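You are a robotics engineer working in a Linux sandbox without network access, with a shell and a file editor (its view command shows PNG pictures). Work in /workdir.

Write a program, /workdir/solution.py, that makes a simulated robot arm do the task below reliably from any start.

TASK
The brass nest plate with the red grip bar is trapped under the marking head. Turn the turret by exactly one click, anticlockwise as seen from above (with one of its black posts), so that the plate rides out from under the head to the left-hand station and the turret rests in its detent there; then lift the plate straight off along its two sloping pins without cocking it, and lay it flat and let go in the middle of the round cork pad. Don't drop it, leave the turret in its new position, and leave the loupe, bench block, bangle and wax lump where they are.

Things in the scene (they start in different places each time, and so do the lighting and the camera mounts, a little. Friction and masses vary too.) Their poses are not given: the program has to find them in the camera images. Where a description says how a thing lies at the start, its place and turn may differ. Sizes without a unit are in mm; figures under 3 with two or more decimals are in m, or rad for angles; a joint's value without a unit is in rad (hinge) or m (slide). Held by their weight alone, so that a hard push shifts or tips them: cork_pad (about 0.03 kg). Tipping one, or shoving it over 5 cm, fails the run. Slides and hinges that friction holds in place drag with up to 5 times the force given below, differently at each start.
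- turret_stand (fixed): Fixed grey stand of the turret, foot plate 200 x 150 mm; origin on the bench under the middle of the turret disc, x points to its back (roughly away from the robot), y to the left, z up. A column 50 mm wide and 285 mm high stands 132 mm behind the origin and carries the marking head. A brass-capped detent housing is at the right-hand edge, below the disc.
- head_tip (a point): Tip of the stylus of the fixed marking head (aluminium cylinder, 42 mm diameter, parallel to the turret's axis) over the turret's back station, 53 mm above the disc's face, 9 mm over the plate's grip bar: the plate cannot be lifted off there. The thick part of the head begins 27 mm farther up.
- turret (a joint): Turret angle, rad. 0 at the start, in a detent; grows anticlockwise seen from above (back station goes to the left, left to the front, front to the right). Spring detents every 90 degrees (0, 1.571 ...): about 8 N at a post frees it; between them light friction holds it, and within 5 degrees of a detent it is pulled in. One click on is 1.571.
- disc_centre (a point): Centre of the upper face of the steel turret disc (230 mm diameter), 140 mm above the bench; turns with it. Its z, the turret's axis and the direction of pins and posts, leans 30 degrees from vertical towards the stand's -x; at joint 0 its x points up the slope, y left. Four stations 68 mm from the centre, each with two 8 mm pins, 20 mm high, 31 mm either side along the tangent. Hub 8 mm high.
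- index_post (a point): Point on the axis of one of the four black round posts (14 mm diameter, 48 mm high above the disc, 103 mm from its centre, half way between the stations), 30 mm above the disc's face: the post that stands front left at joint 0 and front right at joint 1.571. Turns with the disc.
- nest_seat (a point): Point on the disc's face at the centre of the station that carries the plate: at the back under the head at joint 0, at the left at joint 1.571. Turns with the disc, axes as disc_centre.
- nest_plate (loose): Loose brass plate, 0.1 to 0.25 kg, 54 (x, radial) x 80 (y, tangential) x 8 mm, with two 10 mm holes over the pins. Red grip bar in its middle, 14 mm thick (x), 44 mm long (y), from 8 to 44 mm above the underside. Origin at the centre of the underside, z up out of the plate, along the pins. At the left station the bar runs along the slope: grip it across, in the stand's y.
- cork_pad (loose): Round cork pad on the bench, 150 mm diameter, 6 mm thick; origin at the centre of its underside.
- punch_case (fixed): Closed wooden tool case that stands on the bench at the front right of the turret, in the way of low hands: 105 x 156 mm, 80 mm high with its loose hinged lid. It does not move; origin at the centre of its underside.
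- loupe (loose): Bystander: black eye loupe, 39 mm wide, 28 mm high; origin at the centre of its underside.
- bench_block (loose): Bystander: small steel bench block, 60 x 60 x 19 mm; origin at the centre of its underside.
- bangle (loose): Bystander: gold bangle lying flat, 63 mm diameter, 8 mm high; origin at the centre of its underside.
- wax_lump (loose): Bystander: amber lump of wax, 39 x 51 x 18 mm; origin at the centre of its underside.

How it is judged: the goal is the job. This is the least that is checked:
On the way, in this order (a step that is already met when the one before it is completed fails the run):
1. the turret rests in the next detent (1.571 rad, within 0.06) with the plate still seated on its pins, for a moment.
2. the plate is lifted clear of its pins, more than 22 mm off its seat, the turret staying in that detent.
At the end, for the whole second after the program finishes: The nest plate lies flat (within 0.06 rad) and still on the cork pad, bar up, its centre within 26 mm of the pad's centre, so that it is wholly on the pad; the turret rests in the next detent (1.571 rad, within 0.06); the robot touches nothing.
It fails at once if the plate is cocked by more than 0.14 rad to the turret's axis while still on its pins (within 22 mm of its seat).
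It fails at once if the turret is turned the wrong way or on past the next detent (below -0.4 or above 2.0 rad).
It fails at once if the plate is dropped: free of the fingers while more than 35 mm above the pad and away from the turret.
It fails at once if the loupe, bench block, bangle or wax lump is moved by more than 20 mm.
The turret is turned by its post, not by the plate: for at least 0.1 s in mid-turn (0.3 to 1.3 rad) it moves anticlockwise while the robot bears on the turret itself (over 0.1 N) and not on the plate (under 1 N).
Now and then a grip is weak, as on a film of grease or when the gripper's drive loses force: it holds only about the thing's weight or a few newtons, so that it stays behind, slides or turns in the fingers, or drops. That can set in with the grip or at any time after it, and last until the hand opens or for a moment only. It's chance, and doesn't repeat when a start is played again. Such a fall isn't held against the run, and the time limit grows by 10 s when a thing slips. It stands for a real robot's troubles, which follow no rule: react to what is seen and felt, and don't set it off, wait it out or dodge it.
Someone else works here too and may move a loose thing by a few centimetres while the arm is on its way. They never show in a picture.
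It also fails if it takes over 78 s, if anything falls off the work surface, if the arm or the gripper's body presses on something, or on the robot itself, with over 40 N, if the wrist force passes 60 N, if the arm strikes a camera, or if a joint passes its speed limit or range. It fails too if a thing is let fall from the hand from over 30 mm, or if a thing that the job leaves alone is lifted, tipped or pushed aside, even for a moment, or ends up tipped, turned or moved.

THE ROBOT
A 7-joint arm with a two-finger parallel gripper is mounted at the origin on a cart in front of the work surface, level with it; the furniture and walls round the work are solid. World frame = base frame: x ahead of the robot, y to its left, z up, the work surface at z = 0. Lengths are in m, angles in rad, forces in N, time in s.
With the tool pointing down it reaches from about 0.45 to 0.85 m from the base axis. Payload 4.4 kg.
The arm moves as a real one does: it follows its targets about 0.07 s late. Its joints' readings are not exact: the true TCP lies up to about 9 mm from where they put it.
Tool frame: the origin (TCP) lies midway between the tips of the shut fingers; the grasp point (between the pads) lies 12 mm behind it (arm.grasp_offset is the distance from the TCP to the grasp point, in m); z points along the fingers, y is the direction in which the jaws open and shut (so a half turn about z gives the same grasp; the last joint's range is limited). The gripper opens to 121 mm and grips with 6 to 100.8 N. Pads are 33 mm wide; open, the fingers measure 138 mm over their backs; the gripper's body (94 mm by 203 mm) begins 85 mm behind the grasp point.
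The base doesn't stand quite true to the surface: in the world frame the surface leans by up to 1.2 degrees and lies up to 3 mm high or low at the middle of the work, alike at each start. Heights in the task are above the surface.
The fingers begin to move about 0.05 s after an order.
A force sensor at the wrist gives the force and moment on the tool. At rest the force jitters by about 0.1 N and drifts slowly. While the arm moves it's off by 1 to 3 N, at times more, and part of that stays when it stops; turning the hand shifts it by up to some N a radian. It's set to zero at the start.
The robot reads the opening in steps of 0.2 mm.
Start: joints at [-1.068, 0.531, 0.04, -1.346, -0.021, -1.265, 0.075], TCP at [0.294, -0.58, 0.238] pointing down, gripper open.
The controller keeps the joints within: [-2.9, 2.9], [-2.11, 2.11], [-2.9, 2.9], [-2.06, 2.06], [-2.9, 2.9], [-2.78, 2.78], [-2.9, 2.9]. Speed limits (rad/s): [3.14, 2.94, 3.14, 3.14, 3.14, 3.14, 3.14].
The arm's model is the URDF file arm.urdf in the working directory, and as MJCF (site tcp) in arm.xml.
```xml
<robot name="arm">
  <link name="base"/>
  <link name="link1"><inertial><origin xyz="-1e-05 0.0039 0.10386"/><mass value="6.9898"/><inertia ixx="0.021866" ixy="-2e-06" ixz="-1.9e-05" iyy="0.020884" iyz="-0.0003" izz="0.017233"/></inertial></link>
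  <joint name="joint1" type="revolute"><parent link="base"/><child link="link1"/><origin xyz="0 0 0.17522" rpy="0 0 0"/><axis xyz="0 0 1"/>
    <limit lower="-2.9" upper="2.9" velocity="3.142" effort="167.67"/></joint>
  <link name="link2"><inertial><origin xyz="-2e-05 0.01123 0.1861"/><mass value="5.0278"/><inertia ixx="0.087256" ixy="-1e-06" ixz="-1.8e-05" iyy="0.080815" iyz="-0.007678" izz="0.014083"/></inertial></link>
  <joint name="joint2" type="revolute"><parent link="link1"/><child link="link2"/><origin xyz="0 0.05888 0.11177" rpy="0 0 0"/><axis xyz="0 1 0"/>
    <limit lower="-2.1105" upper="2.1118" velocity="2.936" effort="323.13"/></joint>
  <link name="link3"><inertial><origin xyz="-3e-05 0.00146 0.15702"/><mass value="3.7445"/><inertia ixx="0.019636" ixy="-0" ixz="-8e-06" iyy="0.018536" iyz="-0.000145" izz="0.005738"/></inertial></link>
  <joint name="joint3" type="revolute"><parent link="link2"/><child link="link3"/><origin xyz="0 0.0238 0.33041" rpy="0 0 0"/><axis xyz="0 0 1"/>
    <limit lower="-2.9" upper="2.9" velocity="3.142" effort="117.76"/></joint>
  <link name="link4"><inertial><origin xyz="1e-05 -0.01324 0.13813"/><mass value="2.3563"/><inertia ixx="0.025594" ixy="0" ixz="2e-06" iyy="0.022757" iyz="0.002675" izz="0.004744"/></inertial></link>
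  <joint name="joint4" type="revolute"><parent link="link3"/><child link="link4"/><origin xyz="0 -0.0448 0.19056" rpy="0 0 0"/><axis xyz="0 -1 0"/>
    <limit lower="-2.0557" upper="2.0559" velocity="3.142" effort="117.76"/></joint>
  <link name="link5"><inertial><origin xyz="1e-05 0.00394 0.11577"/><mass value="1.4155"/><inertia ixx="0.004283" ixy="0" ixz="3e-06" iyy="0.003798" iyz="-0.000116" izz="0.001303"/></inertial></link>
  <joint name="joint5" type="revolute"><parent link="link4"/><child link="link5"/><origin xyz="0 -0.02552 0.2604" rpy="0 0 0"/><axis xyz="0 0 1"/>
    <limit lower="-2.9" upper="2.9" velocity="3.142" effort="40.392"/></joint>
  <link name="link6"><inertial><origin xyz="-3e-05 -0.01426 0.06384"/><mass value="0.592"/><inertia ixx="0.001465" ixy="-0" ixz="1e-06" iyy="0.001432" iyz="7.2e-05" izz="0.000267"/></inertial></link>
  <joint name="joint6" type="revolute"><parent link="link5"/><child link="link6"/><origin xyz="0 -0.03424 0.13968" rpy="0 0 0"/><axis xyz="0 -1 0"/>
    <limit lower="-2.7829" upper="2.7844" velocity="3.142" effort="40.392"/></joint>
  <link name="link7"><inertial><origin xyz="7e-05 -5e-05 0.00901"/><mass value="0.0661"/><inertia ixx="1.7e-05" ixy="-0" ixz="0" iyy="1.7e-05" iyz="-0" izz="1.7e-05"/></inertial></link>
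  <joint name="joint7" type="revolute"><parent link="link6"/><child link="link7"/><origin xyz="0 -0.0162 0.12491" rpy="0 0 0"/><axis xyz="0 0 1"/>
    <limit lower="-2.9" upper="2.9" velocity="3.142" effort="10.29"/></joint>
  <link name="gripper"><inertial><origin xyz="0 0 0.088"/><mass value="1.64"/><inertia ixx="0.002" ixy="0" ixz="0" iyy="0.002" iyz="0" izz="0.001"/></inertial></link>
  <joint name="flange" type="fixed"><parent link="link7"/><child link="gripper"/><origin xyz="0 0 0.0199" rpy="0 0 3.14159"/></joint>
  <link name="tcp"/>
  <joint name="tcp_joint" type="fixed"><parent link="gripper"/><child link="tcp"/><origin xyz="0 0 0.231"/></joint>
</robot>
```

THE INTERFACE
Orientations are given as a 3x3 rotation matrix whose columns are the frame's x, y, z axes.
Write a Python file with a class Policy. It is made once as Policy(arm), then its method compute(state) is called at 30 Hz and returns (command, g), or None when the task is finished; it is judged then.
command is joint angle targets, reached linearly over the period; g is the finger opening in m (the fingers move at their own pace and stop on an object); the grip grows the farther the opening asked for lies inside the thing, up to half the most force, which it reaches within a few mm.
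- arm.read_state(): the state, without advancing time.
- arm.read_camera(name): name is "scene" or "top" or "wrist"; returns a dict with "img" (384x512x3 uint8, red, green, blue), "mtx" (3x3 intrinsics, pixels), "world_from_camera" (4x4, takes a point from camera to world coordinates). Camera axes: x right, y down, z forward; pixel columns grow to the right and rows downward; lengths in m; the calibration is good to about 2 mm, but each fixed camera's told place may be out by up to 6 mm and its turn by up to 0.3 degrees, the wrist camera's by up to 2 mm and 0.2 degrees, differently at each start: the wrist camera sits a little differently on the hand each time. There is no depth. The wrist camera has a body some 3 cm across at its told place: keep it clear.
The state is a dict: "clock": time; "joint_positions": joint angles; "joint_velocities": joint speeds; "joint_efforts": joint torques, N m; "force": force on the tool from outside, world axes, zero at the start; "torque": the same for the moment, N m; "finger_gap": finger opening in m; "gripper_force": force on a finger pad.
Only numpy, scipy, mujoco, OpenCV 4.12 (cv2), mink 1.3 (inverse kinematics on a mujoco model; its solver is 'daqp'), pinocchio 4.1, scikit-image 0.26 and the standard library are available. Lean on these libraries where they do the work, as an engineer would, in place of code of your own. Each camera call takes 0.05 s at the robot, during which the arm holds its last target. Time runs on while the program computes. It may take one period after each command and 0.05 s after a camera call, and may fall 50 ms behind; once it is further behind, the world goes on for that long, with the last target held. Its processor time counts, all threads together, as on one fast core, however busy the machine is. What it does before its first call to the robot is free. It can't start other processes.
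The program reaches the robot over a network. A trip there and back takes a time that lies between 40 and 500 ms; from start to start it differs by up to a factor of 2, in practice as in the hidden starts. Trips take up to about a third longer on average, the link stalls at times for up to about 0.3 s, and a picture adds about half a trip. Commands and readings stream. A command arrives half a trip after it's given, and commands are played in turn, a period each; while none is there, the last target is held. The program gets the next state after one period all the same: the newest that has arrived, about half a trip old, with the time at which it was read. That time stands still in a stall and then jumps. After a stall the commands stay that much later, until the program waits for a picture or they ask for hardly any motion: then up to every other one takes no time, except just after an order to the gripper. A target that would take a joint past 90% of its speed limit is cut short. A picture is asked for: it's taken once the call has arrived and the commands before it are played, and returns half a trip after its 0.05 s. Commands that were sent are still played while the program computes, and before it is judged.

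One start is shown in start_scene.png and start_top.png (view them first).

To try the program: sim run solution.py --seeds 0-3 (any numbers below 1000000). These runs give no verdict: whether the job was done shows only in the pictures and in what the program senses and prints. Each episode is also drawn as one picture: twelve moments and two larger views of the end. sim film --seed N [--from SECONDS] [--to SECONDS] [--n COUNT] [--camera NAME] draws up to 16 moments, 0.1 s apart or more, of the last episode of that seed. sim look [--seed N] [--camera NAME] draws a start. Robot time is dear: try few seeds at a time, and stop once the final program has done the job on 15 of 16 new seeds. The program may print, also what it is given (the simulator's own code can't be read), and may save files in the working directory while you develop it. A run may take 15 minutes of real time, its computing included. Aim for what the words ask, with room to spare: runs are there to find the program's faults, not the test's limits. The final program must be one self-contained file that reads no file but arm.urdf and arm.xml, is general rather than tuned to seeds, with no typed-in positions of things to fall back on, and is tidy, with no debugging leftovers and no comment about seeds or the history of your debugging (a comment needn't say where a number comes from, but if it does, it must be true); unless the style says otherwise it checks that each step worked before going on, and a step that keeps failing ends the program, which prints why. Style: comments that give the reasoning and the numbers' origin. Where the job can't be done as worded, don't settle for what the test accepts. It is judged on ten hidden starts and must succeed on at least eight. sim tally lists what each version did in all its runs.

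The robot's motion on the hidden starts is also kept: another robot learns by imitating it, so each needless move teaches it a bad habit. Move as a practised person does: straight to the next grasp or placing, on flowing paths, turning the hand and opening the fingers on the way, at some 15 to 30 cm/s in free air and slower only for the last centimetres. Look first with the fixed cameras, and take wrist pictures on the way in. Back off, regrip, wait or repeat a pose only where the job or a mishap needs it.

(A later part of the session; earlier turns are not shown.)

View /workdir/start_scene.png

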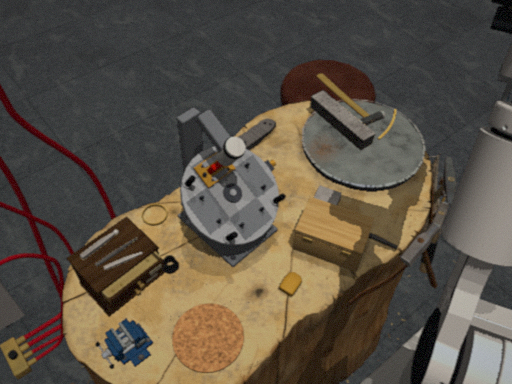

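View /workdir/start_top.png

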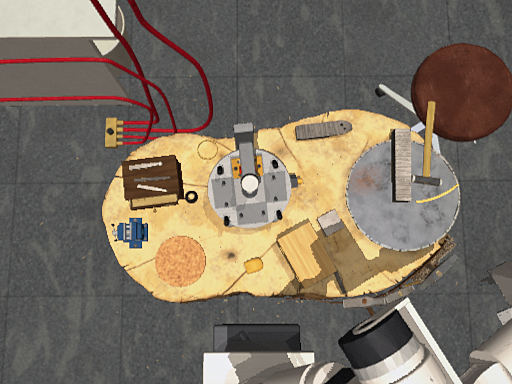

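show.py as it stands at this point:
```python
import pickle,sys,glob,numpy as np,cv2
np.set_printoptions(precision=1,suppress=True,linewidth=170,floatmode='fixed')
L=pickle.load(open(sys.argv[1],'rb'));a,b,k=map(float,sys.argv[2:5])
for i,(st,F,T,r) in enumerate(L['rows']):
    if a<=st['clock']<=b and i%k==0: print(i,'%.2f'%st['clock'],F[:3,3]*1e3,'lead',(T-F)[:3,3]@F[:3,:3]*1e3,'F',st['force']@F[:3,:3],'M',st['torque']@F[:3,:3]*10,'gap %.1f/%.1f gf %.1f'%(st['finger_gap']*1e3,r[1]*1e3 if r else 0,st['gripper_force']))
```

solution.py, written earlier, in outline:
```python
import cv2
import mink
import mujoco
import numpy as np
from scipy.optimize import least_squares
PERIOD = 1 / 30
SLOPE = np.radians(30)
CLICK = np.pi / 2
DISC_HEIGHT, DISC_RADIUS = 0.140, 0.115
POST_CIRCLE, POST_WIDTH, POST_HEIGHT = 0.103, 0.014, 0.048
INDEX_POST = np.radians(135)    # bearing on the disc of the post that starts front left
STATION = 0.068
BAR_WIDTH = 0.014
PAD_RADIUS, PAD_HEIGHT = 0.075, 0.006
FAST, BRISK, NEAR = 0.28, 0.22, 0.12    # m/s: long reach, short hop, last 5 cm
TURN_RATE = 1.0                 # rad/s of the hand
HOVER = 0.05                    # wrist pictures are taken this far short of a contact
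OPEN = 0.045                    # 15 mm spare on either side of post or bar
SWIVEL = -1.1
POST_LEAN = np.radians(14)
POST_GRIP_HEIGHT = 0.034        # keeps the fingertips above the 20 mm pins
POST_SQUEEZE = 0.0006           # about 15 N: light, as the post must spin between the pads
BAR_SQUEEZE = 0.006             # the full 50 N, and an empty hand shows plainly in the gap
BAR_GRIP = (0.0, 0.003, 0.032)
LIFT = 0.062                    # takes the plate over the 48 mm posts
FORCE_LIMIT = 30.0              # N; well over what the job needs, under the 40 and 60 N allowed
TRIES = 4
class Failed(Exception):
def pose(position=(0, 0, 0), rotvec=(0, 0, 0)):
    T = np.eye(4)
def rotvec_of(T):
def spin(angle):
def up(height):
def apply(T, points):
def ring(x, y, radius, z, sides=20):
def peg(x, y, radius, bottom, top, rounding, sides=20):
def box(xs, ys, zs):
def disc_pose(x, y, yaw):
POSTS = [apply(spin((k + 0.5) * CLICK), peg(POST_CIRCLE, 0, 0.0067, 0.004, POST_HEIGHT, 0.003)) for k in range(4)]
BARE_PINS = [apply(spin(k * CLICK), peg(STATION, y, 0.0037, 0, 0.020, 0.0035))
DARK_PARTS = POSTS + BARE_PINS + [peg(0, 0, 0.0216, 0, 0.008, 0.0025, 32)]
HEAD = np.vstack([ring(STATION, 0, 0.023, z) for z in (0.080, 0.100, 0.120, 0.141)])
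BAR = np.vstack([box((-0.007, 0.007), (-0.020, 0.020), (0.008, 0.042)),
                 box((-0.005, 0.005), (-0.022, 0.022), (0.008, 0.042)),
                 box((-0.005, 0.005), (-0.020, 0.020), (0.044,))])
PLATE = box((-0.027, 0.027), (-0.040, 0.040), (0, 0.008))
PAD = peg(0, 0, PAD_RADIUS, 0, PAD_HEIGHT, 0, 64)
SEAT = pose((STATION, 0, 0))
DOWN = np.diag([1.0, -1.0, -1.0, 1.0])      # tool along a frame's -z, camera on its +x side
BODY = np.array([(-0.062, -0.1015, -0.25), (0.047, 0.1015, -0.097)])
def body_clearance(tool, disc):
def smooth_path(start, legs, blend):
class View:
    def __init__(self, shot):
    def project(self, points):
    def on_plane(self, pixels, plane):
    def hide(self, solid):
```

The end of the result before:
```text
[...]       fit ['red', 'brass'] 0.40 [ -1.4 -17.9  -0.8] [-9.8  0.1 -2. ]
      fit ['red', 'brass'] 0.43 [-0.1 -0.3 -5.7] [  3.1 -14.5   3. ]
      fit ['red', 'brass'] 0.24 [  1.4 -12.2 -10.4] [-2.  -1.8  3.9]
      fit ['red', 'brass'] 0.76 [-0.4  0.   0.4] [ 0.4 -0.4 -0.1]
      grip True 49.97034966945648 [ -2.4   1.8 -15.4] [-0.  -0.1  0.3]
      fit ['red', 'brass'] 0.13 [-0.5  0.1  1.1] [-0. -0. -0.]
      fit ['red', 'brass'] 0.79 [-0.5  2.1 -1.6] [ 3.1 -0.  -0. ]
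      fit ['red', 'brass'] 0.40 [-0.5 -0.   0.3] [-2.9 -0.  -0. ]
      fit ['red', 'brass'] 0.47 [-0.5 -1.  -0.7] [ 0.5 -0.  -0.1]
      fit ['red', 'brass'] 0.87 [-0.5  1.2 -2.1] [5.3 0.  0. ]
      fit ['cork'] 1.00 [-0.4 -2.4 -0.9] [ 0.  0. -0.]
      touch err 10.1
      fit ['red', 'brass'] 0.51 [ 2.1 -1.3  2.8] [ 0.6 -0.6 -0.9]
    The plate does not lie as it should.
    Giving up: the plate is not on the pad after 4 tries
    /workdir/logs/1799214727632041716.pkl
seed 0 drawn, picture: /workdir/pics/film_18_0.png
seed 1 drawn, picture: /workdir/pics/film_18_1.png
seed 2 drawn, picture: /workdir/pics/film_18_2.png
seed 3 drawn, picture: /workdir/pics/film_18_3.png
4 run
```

```bash
cd /workdir; cat > lib.py <<'E'
import pickle,glob,time
from solution import *
import solution as S
np.set_printoptions(precision=2,suppress=True,linewidth=160)
class Arm:
    grasp_offset=.012
def replay(f):
    """views of a logged run, rebuilt by the policy's own look()"""
    L=pickle.load(open(f,'rb'));p=Policy(Arm());p.hold=lambda *a:iter(());p.disc=L['disc'];p.pad=L['pad'];pics=L['pics']
    p.tool_from_camera=np.linalg.inv(pics[0][1]['world_from_camera'])@p.tool_at(L['rows'][0][0]['joint_positions']);V=[]
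    for n,shot,i in pics[1:]:
        if n!='wrist':continue
        p.arm.read_camera=lambda n:shot;p.arm.read_state=lambda:L['rows'][min(i+1,len(L['rows'])-1)][0]
        try: next(p.look())
        except StopIteration as e: v=e.value;v.gap=p.state['finger_gap'];V.append(v)
    return p,V,L
def draw(v,items,S=5,c=(235,200),r=(70,65),ch=None):
    im=v.rgb[...,::-1].astype(np.float32)
    if ch: x=v.channels[ch];im=np.repeat(np.clip(x*25,0,255)[...,None],3,2)
    im[v.free==0]*=.7;im=cv2.resize(im.astype(np.uint8),None,fx=S,fy=S,interpolation=cv2.INTER_CUBIC)
    for T,s in items:
        p,n=v.outline(T,s)
        for u in (v.project(apply(T,p)) if len(p) else []): cv2.circle(im,tuple(np.round((u+.5)*S-.5).astype(int)),1,(0,255,0),-1)
    return im[(c[1]-r[1])*S:(c[1]+r[1])*S,(c[0]-r[0])*S:(c[0]+r[0])*S]
E
cat > t3.py <<'E'
from lib import *
rows=[]
for f in sorted(glob.glob('logs/17992147*'))[:3]:
    p,V,L=replay(f);v=V[1];p.turret_angle(v);T,a=v.fit(p.turned@SEAT,PLATE_MODEL,(0.002, 0.002, 0.0003, 0.001, 0.001, 0.02))
    h=[v for v in V if v.gap<.02][0];H=h.tool@np.linalg.inv(p.bar_grasp())
    rows.append(np.hstack([draw(v,[(T,[BAR,PLATE])],4),draw(v,[(T,[BAR,PLATE])],4,ch='brass'),draw(h,[(H,[BAR,PLATE])],4),draw(h,[(H,[BAR,PLATE])],4,ch='brass')]))
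cv2.imwrite('v.png',np.vstack(rows))
E
python3 t3.py; python3 show.py logs/1799214727634392027.pkl 13 19 3 | grep -B8 -A6 -m1 'gf 50'
```

View /workdir/v.png

```text
417 15.78 [617.0  84.9 197.2] lead [-0.7 -0.5 20.4] F [-0.2  0.3  1.0] M [-0.7 -8.3  0.1] gap 45.0/45.0 gf 0.0
420 15.88 [623.0  82.8 185.6] lead [-0.6 -1.4 18.9] F [-0.3  0.3  0.5] M [-0.5 -8.3  0.2] gap 45.0/45.0 gf 0.0
423 15.97 [628.3  82.2 176.4] lead [-0.7 -0.8 16.7] F [-0.7 -0.1 -0.1] M [-0.3 -8.2  0.1] gap 45.0/45.0 gf 0.0
426 16.08 [633.9  81.1 165.9] lead [-0.6 -0.7  7.3] F [-0.1  0.3  0.8] M [ 0.0 -8.3  0.1] gap 45.0/45.0 gf 0.0
429 16.18 [636.7  79.9 159.5] lead [-0.2 -1.3  0.4] F [-0.5  0.5  0.9] M [-0.4 -8.2  0.3] gap 45.0/8.0 gf 0.0
432 16.28 [637.2  80.0 158.4] lead [-0.1 -1.1 -0.7] F [-0.8  0.2  0.1] M [-0.0 -8.3  0.2] gap 45.0/8.0 gf 0.0
435 16.38 [637.3  80.3 159.1] lead [-0.4 -0.8 -0.1] F [-0.6  0.5 -0.4] M [-0.3 -8.4  0.1] gap 38.2/8.0 gf 0.0
438 16.40 [637.3  80.3 159.2] lead [-0.5 -0.7 -0.0] F [-0.7  0.5 -0.3] M [-0.3 -8.3  0.1] gap 36.1/8.0 gf 0.0
441 16.57 [637.2  80.5 159.7] lead [-0.6 -0.6  0.3] F [ -1.7   2.0 -10.8] M [ -9.1 -12.2   0.4] gap 13.8/8.0 gf 50.1
444 16.68 [637.2  80.7 159.8] lead [-0.5 -0.4 -0.9] F [-1.7  1.5 -5.5] M [ -5.9 -10.6   0.2] gap 13.8/8.0 gf 50.0
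447 16.78 [637.2  80.7 159.8] lead [-0.4 -0.2 -4.8] F [-1.4  1.5 -4.8] M [ -5.5 -10.2   0.1] gap 13.8/8.0 gf 50.0
450 16.88 [637.1  81.3 160.0] lead [ -0.1   0.4 -10.2] F [-0.8  0.8  2.6] M [-2.1 -8.4  0.0] gap 13.8/8.0 gf 50.0
453 16.98 [635.8  81.6 162.3] lead [  0.1   0.6 -13.5] F [0.1 0.8 2.8] M [-2.2 -7.1  0.1] gap 13.8/8.0 gf 50.0
456 17.08 [633.1  82.2 167.0] lead [  0.3   0.7 -15.2] F [-0.5  0.4  2.0] M [-0.3 -9.1  0.1] gap 13.8/8.0 gf 50.0
459 17.18 [630.0  82.9 172.5] lead [  0.4   0.8 -19.5] F [-1.9  0.2  1.9] M [ -0.4 -11.0   0.2] gap 13.8/8.0 gf 50.0
```

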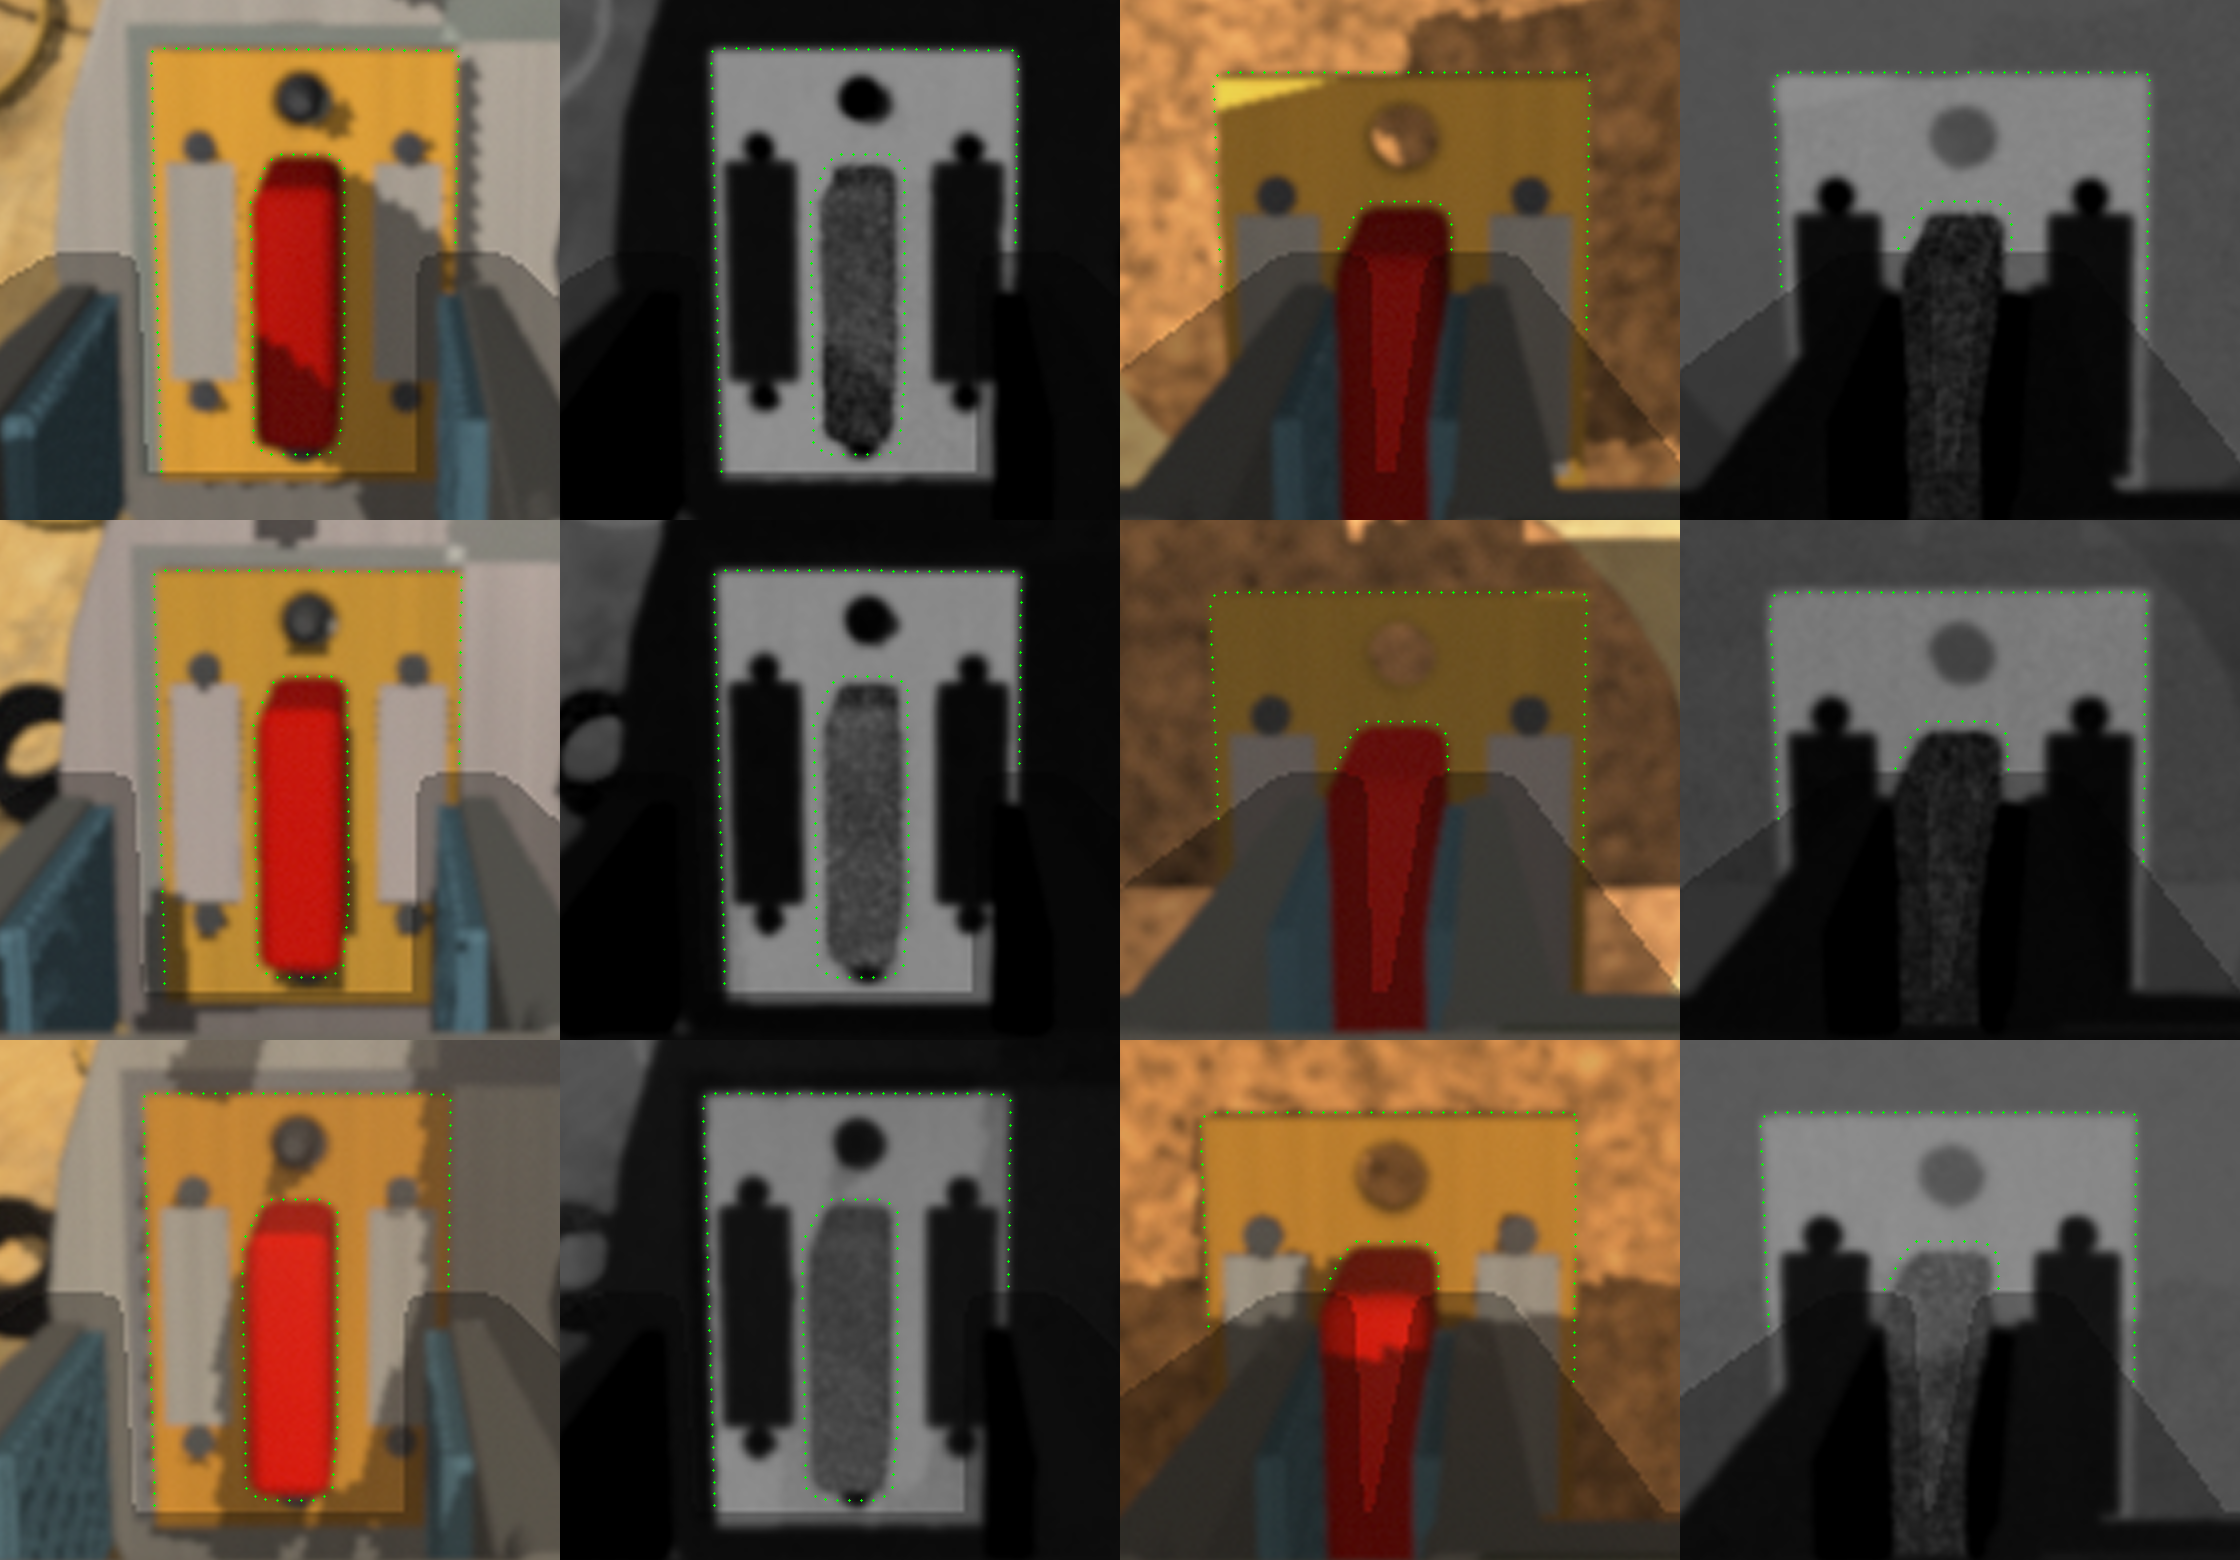

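```bash
cd /workdir; cat > t4.py <<'E'
from lib import *
for f in sorted(glob.glob('logs/17992147*')):
    p,V,L=replay(f);v=V[1];p.turret_angle(v)
    h=[v for v in V if v.gap<.02][0];k=V.index(h);e=V[k+1]
    T,a=v.fit(p.turned@SEAT,[([PLATE],'brass')],(0.002, 0.002, 0.0003, 0.001, 0.001, 0.02))
    H,a=h.fit(h.tool@np.linalg.inv(p.bar_grasp()),[([PLATE],'brass')],(0.002, 0.002, 0.0003, 0.001, 0.001, 0.02))
    for w,TT in((v,T),(h,H)):
        r,g,b=cv2.split(cv2.GaussianBlur(w.rgb.astype(np.float32),(0,0),.8));w.channels['r2']=np.minimum((r-g)/(r+g+10),.55)/.1
        for s,ch in((BAR,'red'),(BAR,'r2'),(PLATE,'brass')):
            pt,n=w.outline(TT,[s]);o,fl=w.edges(ch,w.project(apply(TT,pt)),n,4)
            print(ch,np.array([np.median(o[n@d>.9]) if (n@d>.9).any() else 9 for d in([-1,0],[1,0],[0,-1],[0,1])]),'fall %.1f'%np.percentile(fl,10),end=' | ')
        print()
E
python3 t4.py
```

```text
red [-1.69 -1.73 -1.83 -2.12] fall 2.6 | r2 [-1.06 -0.73 -1.16 -1.26] fall 2.7 | brass [ 0.19  0.08 -0.01  9.  ] fall 2.5 | 
red [-1.87 -1.88 -2.14  9.  ] fall 1.9 | r2 [-1.36 -1.48 -1.52  9.  ] fall 2.5 | brass [-0.38 -0.08  0.02  9.  ] fall 1.1 | 
red [-1.69 -1.44 -1.41 -1.81] fall 4.0 | r2 [-0.89 -0.44 -0.55 -0.68] fall 2.8 | brass [-0.02 -0.44  0.05  9.  ] fall 2.2 | 
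red [-0.99 -1.95 -2.73  9.  ] fall 2.4 | r2 [-0.34 -1.46 -1.96  9.  ] fall 2.6 | brass [ 1.54  0.06 -0.02  9.  ] fall 1.1 | 
red [-1.41 -1.71 -1.38 -1.53] fall 3.1 | r2 [-0.48 -0.89 -0.83 -0.51] fall 2.2 | brass [-0.02 -0.11 -0.03  9.  ] fall 1.8 | 
red [ 9.   -1.61 -1.83  9.  ] fall 1.7 | r2 [ 9.   -1.32 -1.58  9.  ] fall 1.8 | brass [ 0.09  0.21 -0.02  9.  ] fall 0.9 | 
red [-1.54 -1.46 -1.38 -1.82] fall 3.3 | r2 [-0.65 -0.43 -0.93 -0.24] fall 2.9 | brass [0.11 0.13 0.13 9.  ] fall 2.3 | 
red [-1.45 -1.68 -2.59  9.  ] fall 2.3 | r2 [-0.74 -1.04 -2.17  9.  ] fall 2.7 | brass [1.18 0.22 0.01 9.  ] fall 1.1 |
```

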